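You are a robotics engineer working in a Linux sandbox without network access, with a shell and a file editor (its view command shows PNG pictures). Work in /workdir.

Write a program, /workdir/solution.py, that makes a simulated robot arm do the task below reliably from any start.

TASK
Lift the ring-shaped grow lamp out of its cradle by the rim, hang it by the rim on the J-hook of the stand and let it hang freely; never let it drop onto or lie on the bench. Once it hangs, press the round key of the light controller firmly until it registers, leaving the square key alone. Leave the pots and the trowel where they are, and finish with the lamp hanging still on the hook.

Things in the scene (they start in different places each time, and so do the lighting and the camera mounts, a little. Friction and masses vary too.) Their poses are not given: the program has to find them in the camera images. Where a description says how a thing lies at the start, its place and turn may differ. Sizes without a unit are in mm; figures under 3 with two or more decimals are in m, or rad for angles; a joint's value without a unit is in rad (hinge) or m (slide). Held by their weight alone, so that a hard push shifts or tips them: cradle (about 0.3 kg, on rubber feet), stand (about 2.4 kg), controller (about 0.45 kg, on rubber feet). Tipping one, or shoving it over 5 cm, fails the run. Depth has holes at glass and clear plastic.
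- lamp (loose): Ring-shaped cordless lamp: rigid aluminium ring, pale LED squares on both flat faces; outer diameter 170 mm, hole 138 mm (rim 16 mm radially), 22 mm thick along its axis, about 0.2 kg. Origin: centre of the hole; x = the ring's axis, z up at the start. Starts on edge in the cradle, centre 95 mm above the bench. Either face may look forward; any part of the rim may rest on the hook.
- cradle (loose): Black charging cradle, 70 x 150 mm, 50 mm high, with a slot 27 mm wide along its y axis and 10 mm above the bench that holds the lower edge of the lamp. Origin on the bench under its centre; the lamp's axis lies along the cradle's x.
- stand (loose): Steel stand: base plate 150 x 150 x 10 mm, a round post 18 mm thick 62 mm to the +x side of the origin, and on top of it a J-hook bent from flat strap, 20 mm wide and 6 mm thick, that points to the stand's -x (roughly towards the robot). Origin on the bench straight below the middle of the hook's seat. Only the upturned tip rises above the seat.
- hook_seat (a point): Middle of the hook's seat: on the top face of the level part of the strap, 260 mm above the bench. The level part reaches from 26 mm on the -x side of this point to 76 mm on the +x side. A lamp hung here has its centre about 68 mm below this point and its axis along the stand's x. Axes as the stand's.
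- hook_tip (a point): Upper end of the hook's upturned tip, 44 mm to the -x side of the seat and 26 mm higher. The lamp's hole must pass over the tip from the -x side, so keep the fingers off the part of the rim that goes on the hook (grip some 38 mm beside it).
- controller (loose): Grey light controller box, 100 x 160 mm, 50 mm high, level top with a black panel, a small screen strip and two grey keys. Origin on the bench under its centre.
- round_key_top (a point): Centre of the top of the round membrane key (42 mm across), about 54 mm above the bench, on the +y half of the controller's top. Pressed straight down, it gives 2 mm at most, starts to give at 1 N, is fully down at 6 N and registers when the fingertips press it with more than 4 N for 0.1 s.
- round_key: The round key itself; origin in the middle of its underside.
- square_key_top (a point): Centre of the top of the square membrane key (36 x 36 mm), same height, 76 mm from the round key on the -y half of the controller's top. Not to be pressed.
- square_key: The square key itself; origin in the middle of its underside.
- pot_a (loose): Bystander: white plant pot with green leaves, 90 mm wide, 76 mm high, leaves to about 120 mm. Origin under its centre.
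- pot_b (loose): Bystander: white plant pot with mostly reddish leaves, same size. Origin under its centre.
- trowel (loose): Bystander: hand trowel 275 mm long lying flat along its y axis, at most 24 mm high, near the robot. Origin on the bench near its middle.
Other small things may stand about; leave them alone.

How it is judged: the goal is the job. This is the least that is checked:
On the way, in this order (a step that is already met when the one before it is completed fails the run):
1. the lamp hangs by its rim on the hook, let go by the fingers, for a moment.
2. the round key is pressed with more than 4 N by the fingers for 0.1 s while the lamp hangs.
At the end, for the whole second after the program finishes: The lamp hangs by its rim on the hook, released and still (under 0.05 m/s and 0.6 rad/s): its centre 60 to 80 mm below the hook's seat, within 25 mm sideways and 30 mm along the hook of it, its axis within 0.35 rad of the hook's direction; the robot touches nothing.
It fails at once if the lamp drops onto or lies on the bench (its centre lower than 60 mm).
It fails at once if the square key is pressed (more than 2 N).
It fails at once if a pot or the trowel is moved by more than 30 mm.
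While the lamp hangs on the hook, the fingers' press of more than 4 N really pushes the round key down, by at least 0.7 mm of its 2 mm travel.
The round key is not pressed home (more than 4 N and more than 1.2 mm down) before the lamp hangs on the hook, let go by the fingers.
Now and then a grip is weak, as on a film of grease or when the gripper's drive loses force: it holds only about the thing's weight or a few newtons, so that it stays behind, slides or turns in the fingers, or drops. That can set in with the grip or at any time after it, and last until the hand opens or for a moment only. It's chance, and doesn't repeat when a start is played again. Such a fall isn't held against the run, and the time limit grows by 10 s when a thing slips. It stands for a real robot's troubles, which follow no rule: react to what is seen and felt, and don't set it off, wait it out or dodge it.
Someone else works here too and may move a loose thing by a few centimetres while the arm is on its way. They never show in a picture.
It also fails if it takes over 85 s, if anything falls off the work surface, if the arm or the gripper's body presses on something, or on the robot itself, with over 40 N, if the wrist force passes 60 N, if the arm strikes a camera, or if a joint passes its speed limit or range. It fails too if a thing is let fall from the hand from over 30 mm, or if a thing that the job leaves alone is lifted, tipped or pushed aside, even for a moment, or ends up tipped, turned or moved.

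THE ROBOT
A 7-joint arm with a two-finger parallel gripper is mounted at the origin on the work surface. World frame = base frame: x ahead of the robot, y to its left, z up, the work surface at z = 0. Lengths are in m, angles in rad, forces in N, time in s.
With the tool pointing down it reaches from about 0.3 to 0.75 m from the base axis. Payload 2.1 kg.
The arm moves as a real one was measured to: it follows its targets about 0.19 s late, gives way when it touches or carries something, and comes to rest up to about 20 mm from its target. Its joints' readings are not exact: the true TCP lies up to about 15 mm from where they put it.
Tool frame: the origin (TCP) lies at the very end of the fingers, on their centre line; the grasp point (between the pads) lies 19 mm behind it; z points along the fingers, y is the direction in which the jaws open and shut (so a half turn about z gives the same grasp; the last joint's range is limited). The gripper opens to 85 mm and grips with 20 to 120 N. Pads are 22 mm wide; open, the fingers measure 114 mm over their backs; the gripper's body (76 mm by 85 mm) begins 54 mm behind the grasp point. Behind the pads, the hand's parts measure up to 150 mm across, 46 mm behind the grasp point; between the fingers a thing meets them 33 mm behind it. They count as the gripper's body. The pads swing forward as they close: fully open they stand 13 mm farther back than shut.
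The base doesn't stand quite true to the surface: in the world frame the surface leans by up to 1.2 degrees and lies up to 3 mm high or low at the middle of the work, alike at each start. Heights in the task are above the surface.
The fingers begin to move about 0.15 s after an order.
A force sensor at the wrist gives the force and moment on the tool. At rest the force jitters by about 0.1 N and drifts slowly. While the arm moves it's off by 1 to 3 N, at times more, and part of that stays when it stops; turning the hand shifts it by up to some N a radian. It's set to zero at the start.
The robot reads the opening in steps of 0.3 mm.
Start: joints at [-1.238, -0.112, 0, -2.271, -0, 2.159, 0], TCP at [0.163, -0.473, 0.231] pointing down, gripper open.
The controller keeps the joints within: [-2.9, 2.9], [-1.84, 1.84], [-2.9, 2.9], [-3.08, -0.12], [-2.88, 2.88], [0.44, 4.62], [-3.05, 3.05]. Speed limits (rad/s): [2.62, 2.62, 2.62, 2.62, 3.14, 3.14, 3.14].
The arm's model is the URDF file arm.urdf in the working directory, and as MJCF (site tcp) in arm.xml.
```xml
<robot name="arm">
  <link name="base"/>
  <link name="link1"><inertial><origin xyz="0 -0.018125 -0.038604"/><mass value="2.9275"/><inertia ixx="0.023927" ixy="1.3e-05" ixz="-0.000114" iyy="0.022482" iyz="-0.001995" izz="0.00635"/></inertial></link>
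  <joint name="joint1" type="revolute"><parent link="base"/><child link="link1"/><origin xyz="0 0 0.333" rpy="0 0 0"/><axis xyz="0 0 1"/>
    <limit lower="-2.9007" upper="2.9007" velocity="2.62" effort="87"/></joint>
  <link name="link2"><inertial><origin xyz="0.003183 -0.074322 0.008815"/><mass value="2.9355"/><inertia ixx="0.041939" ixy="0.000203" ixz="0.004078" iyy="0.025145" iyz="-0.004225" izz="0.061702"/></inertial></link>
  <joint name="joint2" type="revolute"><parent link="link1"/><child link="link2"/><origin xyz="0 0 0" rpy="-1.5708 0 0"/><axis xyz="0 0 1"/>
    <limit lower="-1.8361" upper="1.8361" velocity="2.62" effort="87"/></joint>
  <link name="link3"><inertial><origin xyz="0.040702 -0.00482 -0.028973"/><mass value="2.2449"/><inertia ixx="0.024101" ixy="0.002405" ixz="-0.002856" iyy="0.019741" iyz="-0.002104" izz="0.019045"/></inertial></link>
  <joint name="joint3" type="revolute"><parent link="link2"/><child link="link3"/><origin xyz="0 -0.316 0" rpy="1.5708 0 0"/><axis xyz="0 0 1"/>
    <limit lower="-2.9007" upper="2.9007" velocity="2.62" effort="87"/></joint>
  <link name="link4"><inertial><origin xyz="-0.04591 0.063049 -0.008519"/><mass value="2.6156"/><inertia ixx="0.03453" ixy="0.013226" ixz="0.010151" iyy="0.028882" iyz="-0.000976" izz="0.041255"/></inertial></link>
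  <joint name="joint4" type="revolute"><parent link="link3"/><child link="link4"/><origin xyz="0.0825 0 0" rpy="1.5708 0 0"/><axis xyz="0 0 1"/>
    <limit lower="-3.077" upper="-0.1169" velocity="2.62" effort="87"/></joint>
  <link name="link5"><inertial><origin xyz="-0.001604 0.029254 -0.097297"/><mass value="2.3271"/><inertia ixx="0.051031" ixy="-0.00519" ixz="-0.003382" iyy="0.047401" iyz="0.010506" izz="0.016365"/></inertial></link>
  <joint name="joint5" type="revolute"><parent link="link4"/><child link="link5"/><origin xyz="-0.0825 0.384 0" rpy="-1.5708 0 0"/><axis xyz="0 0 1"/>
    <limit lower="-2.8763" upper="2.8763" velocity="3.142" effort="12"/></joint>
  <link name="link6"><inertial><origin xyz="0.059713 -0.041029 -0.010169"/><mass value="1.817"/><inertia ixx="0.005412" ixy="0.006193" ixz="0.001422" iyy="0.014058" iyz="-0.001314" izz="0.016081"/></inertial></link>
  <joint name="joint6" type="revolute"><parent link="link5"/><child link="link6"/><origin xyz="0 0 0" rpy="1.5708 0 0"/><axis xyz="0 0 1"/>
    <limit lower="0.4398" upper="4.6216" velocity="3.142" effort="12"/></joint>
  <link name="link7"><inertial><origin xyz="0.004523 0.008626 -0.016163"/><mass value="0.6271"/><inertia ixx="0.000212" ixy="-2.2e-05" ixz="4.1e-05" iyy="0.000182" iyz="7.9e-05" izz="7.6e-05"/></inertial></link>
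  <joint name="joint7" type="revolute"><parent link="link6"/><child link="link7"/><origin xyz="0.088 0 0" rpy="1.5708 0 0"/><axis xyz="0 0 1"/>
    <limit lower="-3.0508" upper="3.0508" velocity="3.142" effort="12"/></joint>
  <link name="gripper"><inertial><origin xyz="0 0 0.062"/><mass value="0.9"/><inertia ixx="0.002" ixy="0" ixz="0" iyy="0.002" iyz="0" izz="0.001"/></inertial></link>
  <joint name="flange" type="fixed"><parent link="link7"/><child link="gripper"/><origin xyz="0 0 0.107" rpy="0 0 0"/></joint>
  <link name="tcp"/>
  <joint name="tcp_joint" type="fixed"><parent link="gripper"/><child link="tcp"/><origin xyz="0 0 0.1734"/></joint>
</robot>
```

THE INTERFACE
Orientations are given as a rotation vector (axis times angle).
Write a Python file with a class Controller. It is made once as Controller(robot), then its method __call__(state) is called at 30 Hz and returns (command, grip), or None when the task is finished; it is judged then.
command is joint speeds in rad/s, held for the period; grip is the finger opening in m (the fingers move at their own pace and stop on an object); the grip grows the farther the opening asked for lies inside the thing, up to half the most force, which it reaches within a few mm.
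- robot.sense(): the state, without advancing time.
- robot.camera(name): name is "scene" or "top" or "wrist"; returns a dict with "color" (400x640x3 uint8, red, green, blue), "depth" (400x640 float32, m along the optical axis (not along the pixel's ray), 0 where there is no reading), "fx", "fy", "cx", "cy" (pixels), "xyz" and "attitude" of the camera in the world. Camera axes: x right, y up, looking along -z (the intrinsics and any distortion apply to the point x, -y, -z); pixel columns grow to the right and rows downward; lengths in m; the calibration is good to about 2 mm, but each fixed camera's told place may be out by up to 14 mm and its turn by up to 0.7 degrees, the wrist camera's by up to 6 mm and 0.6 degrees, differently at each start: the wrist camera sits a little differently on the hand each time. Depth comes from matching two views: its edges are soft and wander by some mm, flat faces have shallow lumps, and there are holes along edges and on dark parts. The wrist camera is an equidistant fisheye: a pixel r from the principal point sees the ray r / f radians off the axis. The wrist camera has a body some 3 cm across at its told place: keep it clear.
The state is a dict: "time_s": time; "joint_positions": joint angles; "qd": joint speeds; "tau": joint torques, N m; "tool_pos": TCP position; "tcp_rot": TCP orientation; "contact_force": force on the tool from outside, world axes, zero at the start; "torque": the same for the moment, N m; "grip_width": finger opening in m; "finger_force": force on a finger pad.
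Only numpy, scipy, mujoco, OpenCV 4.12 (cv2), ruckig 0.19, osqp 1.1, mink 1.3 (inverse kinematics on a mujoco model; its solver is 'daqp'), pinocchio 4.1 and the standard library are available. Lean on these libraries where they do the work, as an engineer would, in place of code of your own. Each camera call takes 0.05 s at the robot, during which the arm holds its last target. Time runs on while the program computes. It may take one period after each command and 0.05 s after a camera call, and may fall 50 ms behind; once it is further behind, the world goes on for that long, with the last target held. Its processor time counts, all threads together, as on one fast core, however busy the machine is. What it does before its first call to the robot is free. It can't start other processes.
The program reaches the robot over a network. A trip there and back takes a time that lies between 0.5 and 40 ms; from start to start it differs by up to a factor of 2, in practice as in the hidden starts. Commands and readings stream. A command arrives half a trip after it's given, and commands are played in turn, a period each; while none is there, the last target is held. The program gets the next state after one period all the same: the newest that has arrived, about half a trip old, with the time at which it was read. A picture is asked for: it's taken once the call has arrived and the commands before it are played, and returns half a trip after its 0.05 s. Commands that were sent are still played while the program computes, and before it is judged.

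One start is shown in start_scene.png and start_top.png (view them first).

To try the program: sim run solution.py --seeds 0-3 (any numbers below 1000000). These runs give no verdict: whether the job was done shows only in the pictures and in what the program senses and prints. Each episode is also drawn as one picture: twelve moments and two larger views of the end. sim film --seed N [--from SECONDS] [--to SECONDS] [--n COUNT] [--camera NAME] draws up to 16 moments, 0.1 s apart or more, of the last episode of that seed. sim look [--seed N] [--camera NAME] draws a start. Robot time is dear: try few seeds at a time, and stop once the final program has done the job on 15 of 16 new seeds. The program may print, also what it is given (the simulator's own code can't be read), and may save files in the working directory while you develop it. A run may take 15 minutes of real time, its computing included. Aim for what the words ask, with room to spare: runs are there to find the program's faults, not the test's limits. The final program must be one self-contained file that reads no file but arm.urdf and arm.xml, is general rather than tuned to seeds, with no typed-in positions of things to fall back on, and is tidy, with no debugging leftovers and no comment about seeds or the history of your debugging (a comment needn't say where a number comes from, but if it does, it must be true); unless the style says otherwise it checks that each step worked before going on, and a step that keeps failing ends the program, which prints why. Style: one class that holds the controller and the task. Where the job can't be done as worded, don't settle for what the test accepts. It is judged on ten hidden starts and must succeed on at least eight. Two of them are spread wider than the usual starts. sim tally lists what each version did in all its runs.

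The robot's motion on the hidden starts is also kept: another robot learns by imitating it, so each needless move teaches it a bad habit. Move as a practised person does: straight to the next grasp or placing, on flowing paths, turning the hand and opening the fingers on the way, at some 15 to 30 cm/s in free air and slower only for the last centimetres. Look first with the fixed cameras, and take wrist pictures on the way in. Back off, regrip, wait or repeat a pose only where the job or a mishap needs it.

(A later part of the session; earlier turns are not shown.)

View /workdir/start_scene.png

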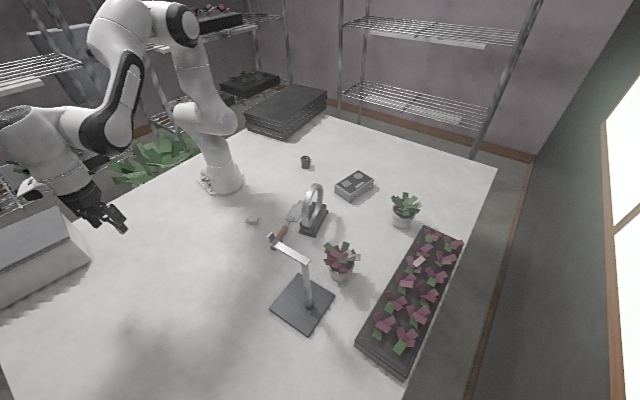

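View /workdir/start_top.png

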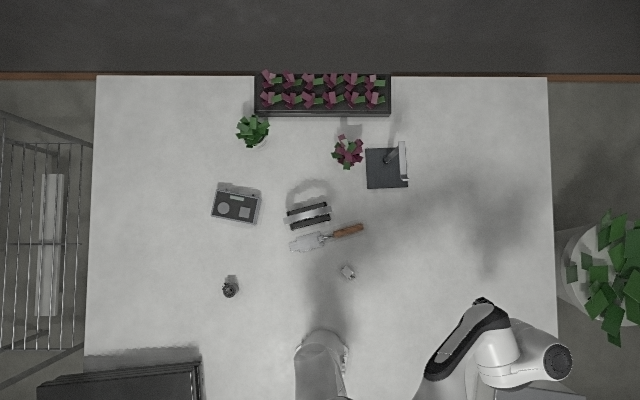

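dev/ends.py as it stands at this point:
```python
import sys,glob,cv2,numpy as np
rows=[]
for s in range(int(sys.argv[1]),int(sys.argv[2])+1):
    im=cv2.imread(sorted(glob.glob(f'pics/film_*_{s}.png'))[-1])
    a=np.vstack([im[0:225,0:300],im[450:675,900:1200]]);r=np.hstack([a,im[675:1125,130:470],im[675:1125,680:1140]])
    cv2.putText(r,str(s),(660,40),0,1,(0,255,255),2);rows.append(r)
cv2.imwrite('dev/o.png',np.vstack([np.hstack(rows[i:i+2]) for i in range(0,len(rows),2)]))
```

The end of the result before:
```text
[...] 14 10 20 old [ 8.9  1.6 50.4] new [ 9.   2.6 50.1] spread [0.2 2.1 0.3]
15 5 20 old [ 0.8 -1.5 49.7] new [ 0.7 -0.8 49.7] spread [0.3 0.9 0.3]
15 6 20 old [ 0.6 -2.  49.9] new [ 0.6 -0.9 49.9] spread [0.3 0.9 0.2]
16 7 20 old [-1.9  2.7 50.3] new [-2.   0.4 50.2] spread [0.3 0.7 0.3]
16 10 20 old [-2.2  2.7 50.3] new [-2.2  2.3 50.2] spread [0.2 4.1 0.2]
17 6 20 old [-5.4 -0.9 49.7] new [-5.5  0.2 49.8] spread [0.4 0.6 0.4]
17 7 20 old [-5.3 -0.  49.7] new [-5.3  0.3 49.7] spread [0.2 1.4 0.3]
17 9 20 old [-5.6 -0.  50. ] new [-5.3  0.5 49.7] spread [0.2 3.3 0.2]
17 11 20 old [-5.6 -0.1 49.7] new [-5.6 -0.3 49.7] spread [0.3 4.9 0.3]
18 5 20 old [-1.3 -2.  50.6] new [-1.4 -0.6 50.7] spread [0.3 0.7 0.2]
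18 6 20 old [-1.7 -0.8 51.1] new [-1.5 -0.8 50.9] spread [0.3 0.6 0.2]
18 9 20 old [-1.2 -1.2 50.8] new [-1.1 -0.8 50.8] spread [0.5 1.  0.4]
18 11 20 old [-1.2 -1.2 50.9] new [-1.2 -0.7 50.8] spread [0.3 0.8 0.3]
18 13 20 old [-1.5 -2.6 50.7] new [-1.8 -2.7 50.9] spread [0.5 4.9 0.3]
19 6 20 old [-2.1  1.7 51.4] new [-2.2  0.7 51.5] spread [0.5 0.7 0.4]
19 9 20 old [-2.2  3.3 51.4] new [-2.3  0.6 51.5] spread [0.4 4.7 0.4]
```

```bash
cd /workdir && md5sum solution.py && sim run solution.py --seeds 132-135
```

```text
03f421f1b03aa473ab327abd8c63aa6e  solution.py
seed 132: ran (16.44 s, 0.06 s of it while the program computed)
  peaks (forces smoothed over 0.04 s; joint_speed as a share of its limit): {'wrist_N': 7.52, 'joint_speed': 0.3}
  printed:
    Done: the round key was pressed and the lamp hangs still on the hook.
seed 133: ran (17.25 s)
  peaks (forces smoothed over 0.04 s; joint_speed as a share of its limit): {'wrist_N': 9.18, 'joint_speed': 0.36}; upsets: ['stand was moved 21 mm at 8.0 s']
  printed:
    Done: the round key was pressed and the lamp hangs still on the hook.
seed 134: ran (18.21 s, 0.08 s of it while the program computed)
  peaks (forces smoothed over 0.04 s; joint_speed as a share of its limit): {'wrist_N': 10.52, 'joint_speed': 0.34}
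  printed:
    Done: the round key was pressed and the lamp hangs still on the hook.
seed 135: ran (18.37 s, 0.06 s of it while the program computed)
  peaks (forces smoothed over 0.04 s; joint_speed as a share of its limit): {'wrist_N': 11.28, 'joint_speed': 0.43}
  printed:
    Done: the round key was pressed and the lamp hangs still on the hook.
seed 132 drawn, picture: /workdir/pics/film_71_132.png
seed 133 drawn, picture: /workdir/pics/film_71_133.png
seed 134 drawn, picture: /workdir/pics/film_71_134.png
seed 135 drawn, picture: /workdir/pics/film_71_135.png
4 run
```

```bash
cd /workdir && sim run solution.py --seeds 136-139; python dev/ends.py 132 139
```

View /workdir/dev/o.png

```text
seed 136: ran (17.82 s)
  peaks (forces smoothed over 0.04 s; joint_speed as a share of its limit): {'wrist_N': 10.47, 'joint_speed': 0.43}
  printed:
    Done: the round key was pressed and the lamp hangs still on the hook.
seed 137: ran (17.92 s)
  peaks (forces smoothed over 0.04 s; joint_speed as a share of its limit): {'wrist_N': 7.71, 'joint_speed': 0.42}; upsets: ['stand was moved 26 mm at 0.8 s']
  printed:
    Done: the round key was pressed and the lamp hangs still on the hook.
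seed 138: ran (16.64 s)
  peaks (forces smoothed over 0.04 s; joint_speed as a share of its limit): {'wrist_N': 9.42, 'joint_speed': 0.28}
  printed:
    Done: the round key was pressed and the lamp hangs still on the hook.
seed 139: ran (17.67 s, 0.05 s of it while the program computed)
  peaks (forces smoothed over 0.04 s; joint_speed as a share of its limit): {'wrist_N': 9.79, 'joint_speed': 0.32}
  printed:
    Done: the round key was pressed and the lamp hangs still on the hook.
seed 136 drawn, picture: /workdir/pics/film_75_136.png
seed 137 drawn, picture: /workdir/pics/film_75_137.png
seed 138 drawn, picture: /workdir/pics/film_75_138.png
seed 139 drawn, picture: /workdir/pics/film_75_139.png
4 run
```

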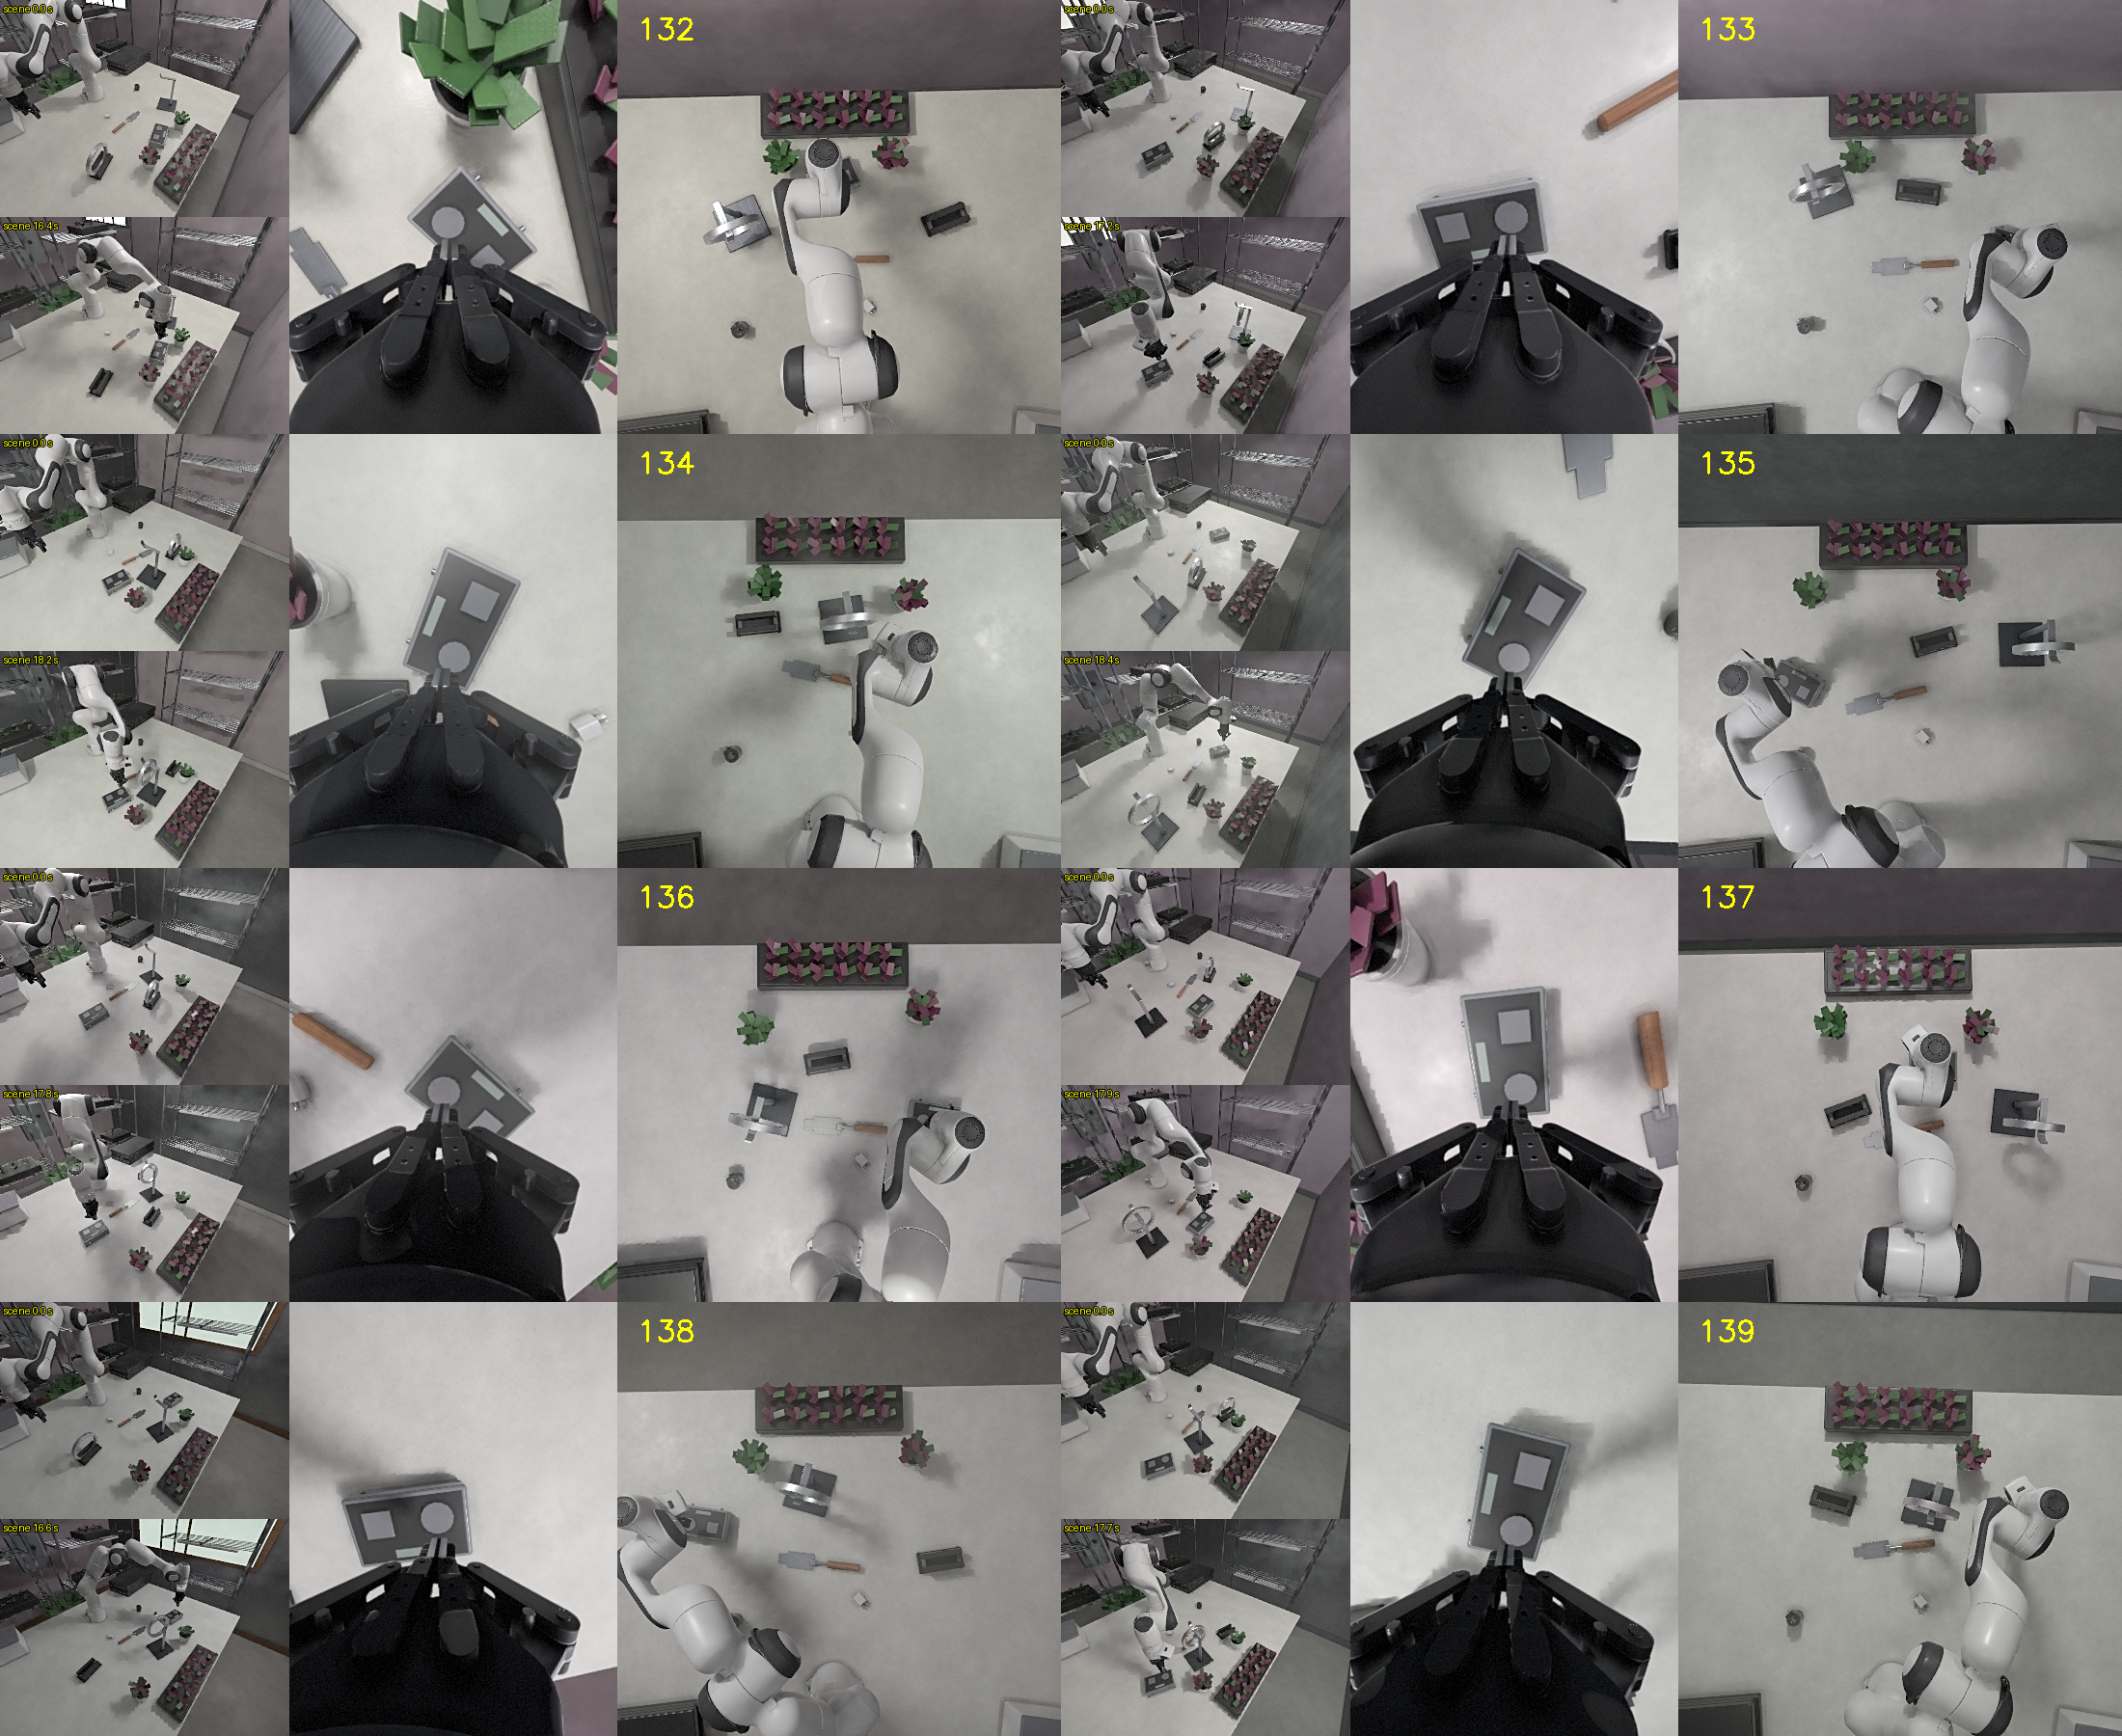

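```bash
cd /workdir && sim run solution.py --seeds 140-143
```

```text
seed 140: ran (19.28 s, 0.06 s of it while the program computed)
  peaks (forces smoothed over 0.04 s; joint_speed as a share of its limit): {'wrist_N': 10.07, 'joint_speed': 0.4}; upsets: ['stand was moved 17 mm at 11.6 s']
  printed:
    Done: the round key was pressed and the lamp hangs still on the hook.
seed 141: ran (17.92 s, 0.05 s of it while the program computed)
  peaks (forces smoothed over 0.04 s; joint_speed as a share of its limit): {'wrist_N': 10.31, 'joint_speed': 0.42}
  printed:
    Done: the round key was pressed and the lamp hangs still on the hook.
seed 142: ran (18.72 s, 0.06 s of it while the program computed)
  peaks (forces smoothed over 0.04 s; joint_speed as a share of its limit): {'wrist_N': 10.11, 'joint_speed': 0.43}
  printed:
    Done: the round key was pressed and the lamp hangs still on the hook.
seed 143: ran (18.59 s, 0.06 s of it while the program computed)
  peaks (forces smoothed over 0.04 s; joint_speed as a share of its limit): {'wrist_N': 11.46, 'joint_speed': 0.37}
  printed:
    Done: the round key was pressed and the lamp hangs still on the hook.
seed 140 drawn, picture: /workdir/pics/film_79_140.png
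seed 141 drawn, picture: /workdir/pics/film_79_141.png
seed 142 drawn, picture: /workdir/pics/film_79_142.png
seed 143 drawn, picture: /workdir/pics/film_79_143.png
4 run
```

```bash
cd /workdir && sim run solution.py --seeds 144-147; python dev/ends.py 140 147; sim tally; md5sum solution.py; wc -l solution.py; grep -n -i -E "seed|debug|pickle|open\(" solution.py
```

View /workdir/dev/o.png

```text
seed 144: ran (18.69 s)
  peaks (forces smoothed over 0.04 s; joint_speed as a share of its limit): {'wrist_N': 10.87, 'joint_speed': 0.47}; upsets: ['stand was moved 30 mm at 8.1 s']
  printed:
    Done: the round key was pressed and the lamp hangs still on the hook.
seed 145: ran (17.81 s)
  peaks (forces smoothed over 0.04 s; joint_speed as a share of its limit): {'wrist_N': 9.58, 'joint_speed': 0.4}
  printed:
    Done: the round key was pressed and the lamp hangs still on the hook.
seed 146: ran (18.07 s)
  peaks (forces smoothed over 0.04 s; joint_speed as a share of its limit): {'wrist_N': 10.01, 'joint_speed': 0.45}
  printed:
    Done: the round key was pressed and the lamp hangs still on the hook.
seed 147: ran (22.47 s)
  peaks (forces smoothed over 0.04 s; joint_speed as a share of its limit): {'wrist_N': 11.12, 'joint_speed': 0.57}; upsets: ['stand was moved 27 mm at 11.4 s']
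  printed:
    The lamp is not on the seat; placing it again.
    Done: the round key was pressed and the lamp hangs still on the hook.
seed 144 drawn, picture: /workdir/pics/film_83_144.png
seed 145 drawn, picture: /workdir/pics/film_83_145.png
seed 146 drawn, picture: /workdir/pics/film_83_146.png
seed 147 drawn, picture: /workdir/pics/film_83_147.png
4 run
versions 1-8: 25 runs
version 9, dev/inj_c.py: 1 runs, on seeds 6; peak wrist force 9 N, highest fall 139 mm, largest shift of a thing to be left alone 0 mm
version 10, dev/inj_c.py: 1 runs, on seeds 6; peak wrist force 10 N, highest fall 0 mm, largest shift of a thing to be left alone 0 mm
version 11, dev/inj_d.py: 1 runs, on seeds 6; peak wrist force 14 N, highest fall 0 mm, largest shift of a thing to be left alone 0 mm
version 12, dev/inj_e.py: 1 runs, on seeds 8; peak wrist force 10 N, highest fall 40 mm, largest shift of a thing to be left alone 0 mm
version 13, solution.py: 4 runs, on seeds 100-103; peak wrist force 10 N, highest fall 0 mm, largest shift of a thing to be left alone 1 mm
version 14, dev/logged.py: 2 runs, on seeds 100,103; peak wrist force 10 N, highest fall 0 mm, largest shift of a thing to be left alone 2 mm
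version 15, solution.py: 8 runs, on seeds 104-111; peak wrist force 11 N, highest fall 0 mm, largest shift of a thing to be left alone 1 mm
version 16, solution.py: 8 runs, on seeds 112-119; peak wrist force 23 N, highest fall 0 mm, largest shift of a thing to be left alone 3 mm
version 17, dev/logged.py: 1 runs, on seeds 117; peak wrist force 12 N, highest fall 0 mm, largest shift of a thing to be left alone 0 mm
version 18, solution.py: 14 runs, on seeds 108,117,120-131; peak wrist force 11 N, highest fall 0 mm, largest shift of a thing to be left alone 3 mm
version 19, dev/logged.py: 1 runs, on seeds 131; peak wrist force 10 N, highest fall 0 mm, largest shift of a thing to be left alone 0 mm
version 20, solution.py as it stands: 16 runs, on seeds 132-147; peak wrist force 12 N, highest fall 0 mm, largest shift of a thing to be left alone 3 mm
03f421f1b03aa473ab327abd8c63aa6e  solution.py
1091 solution.py
```

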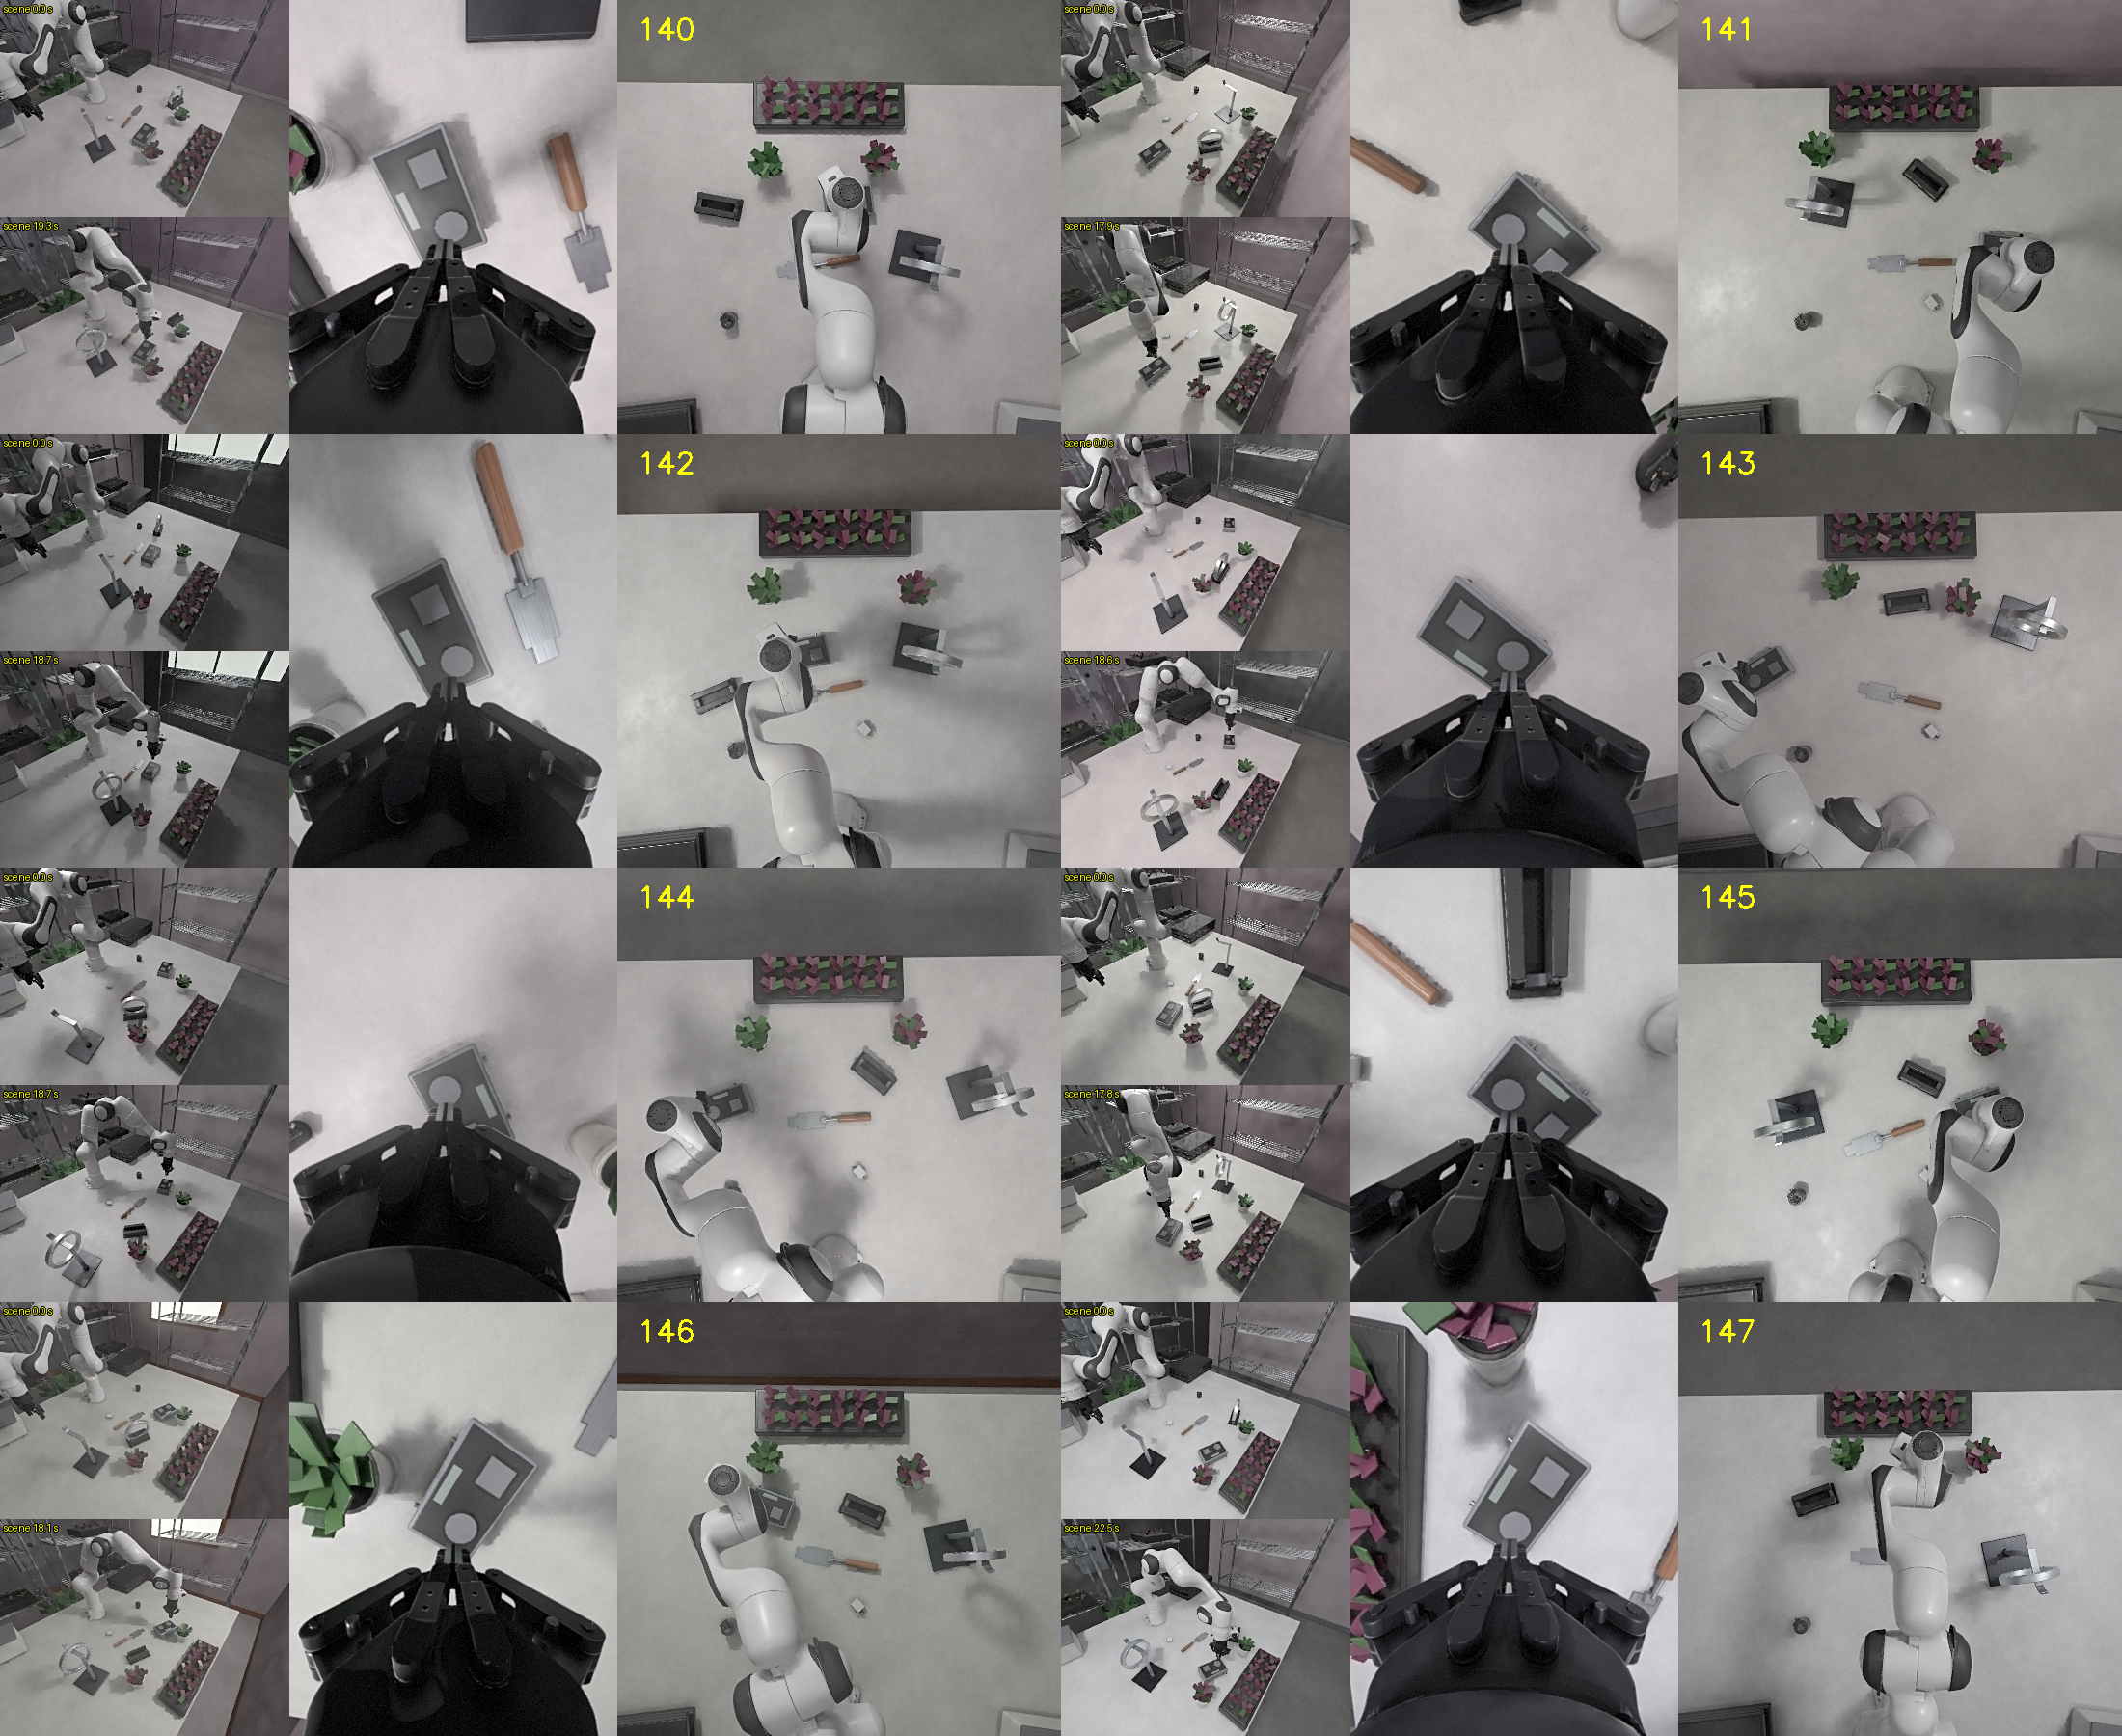

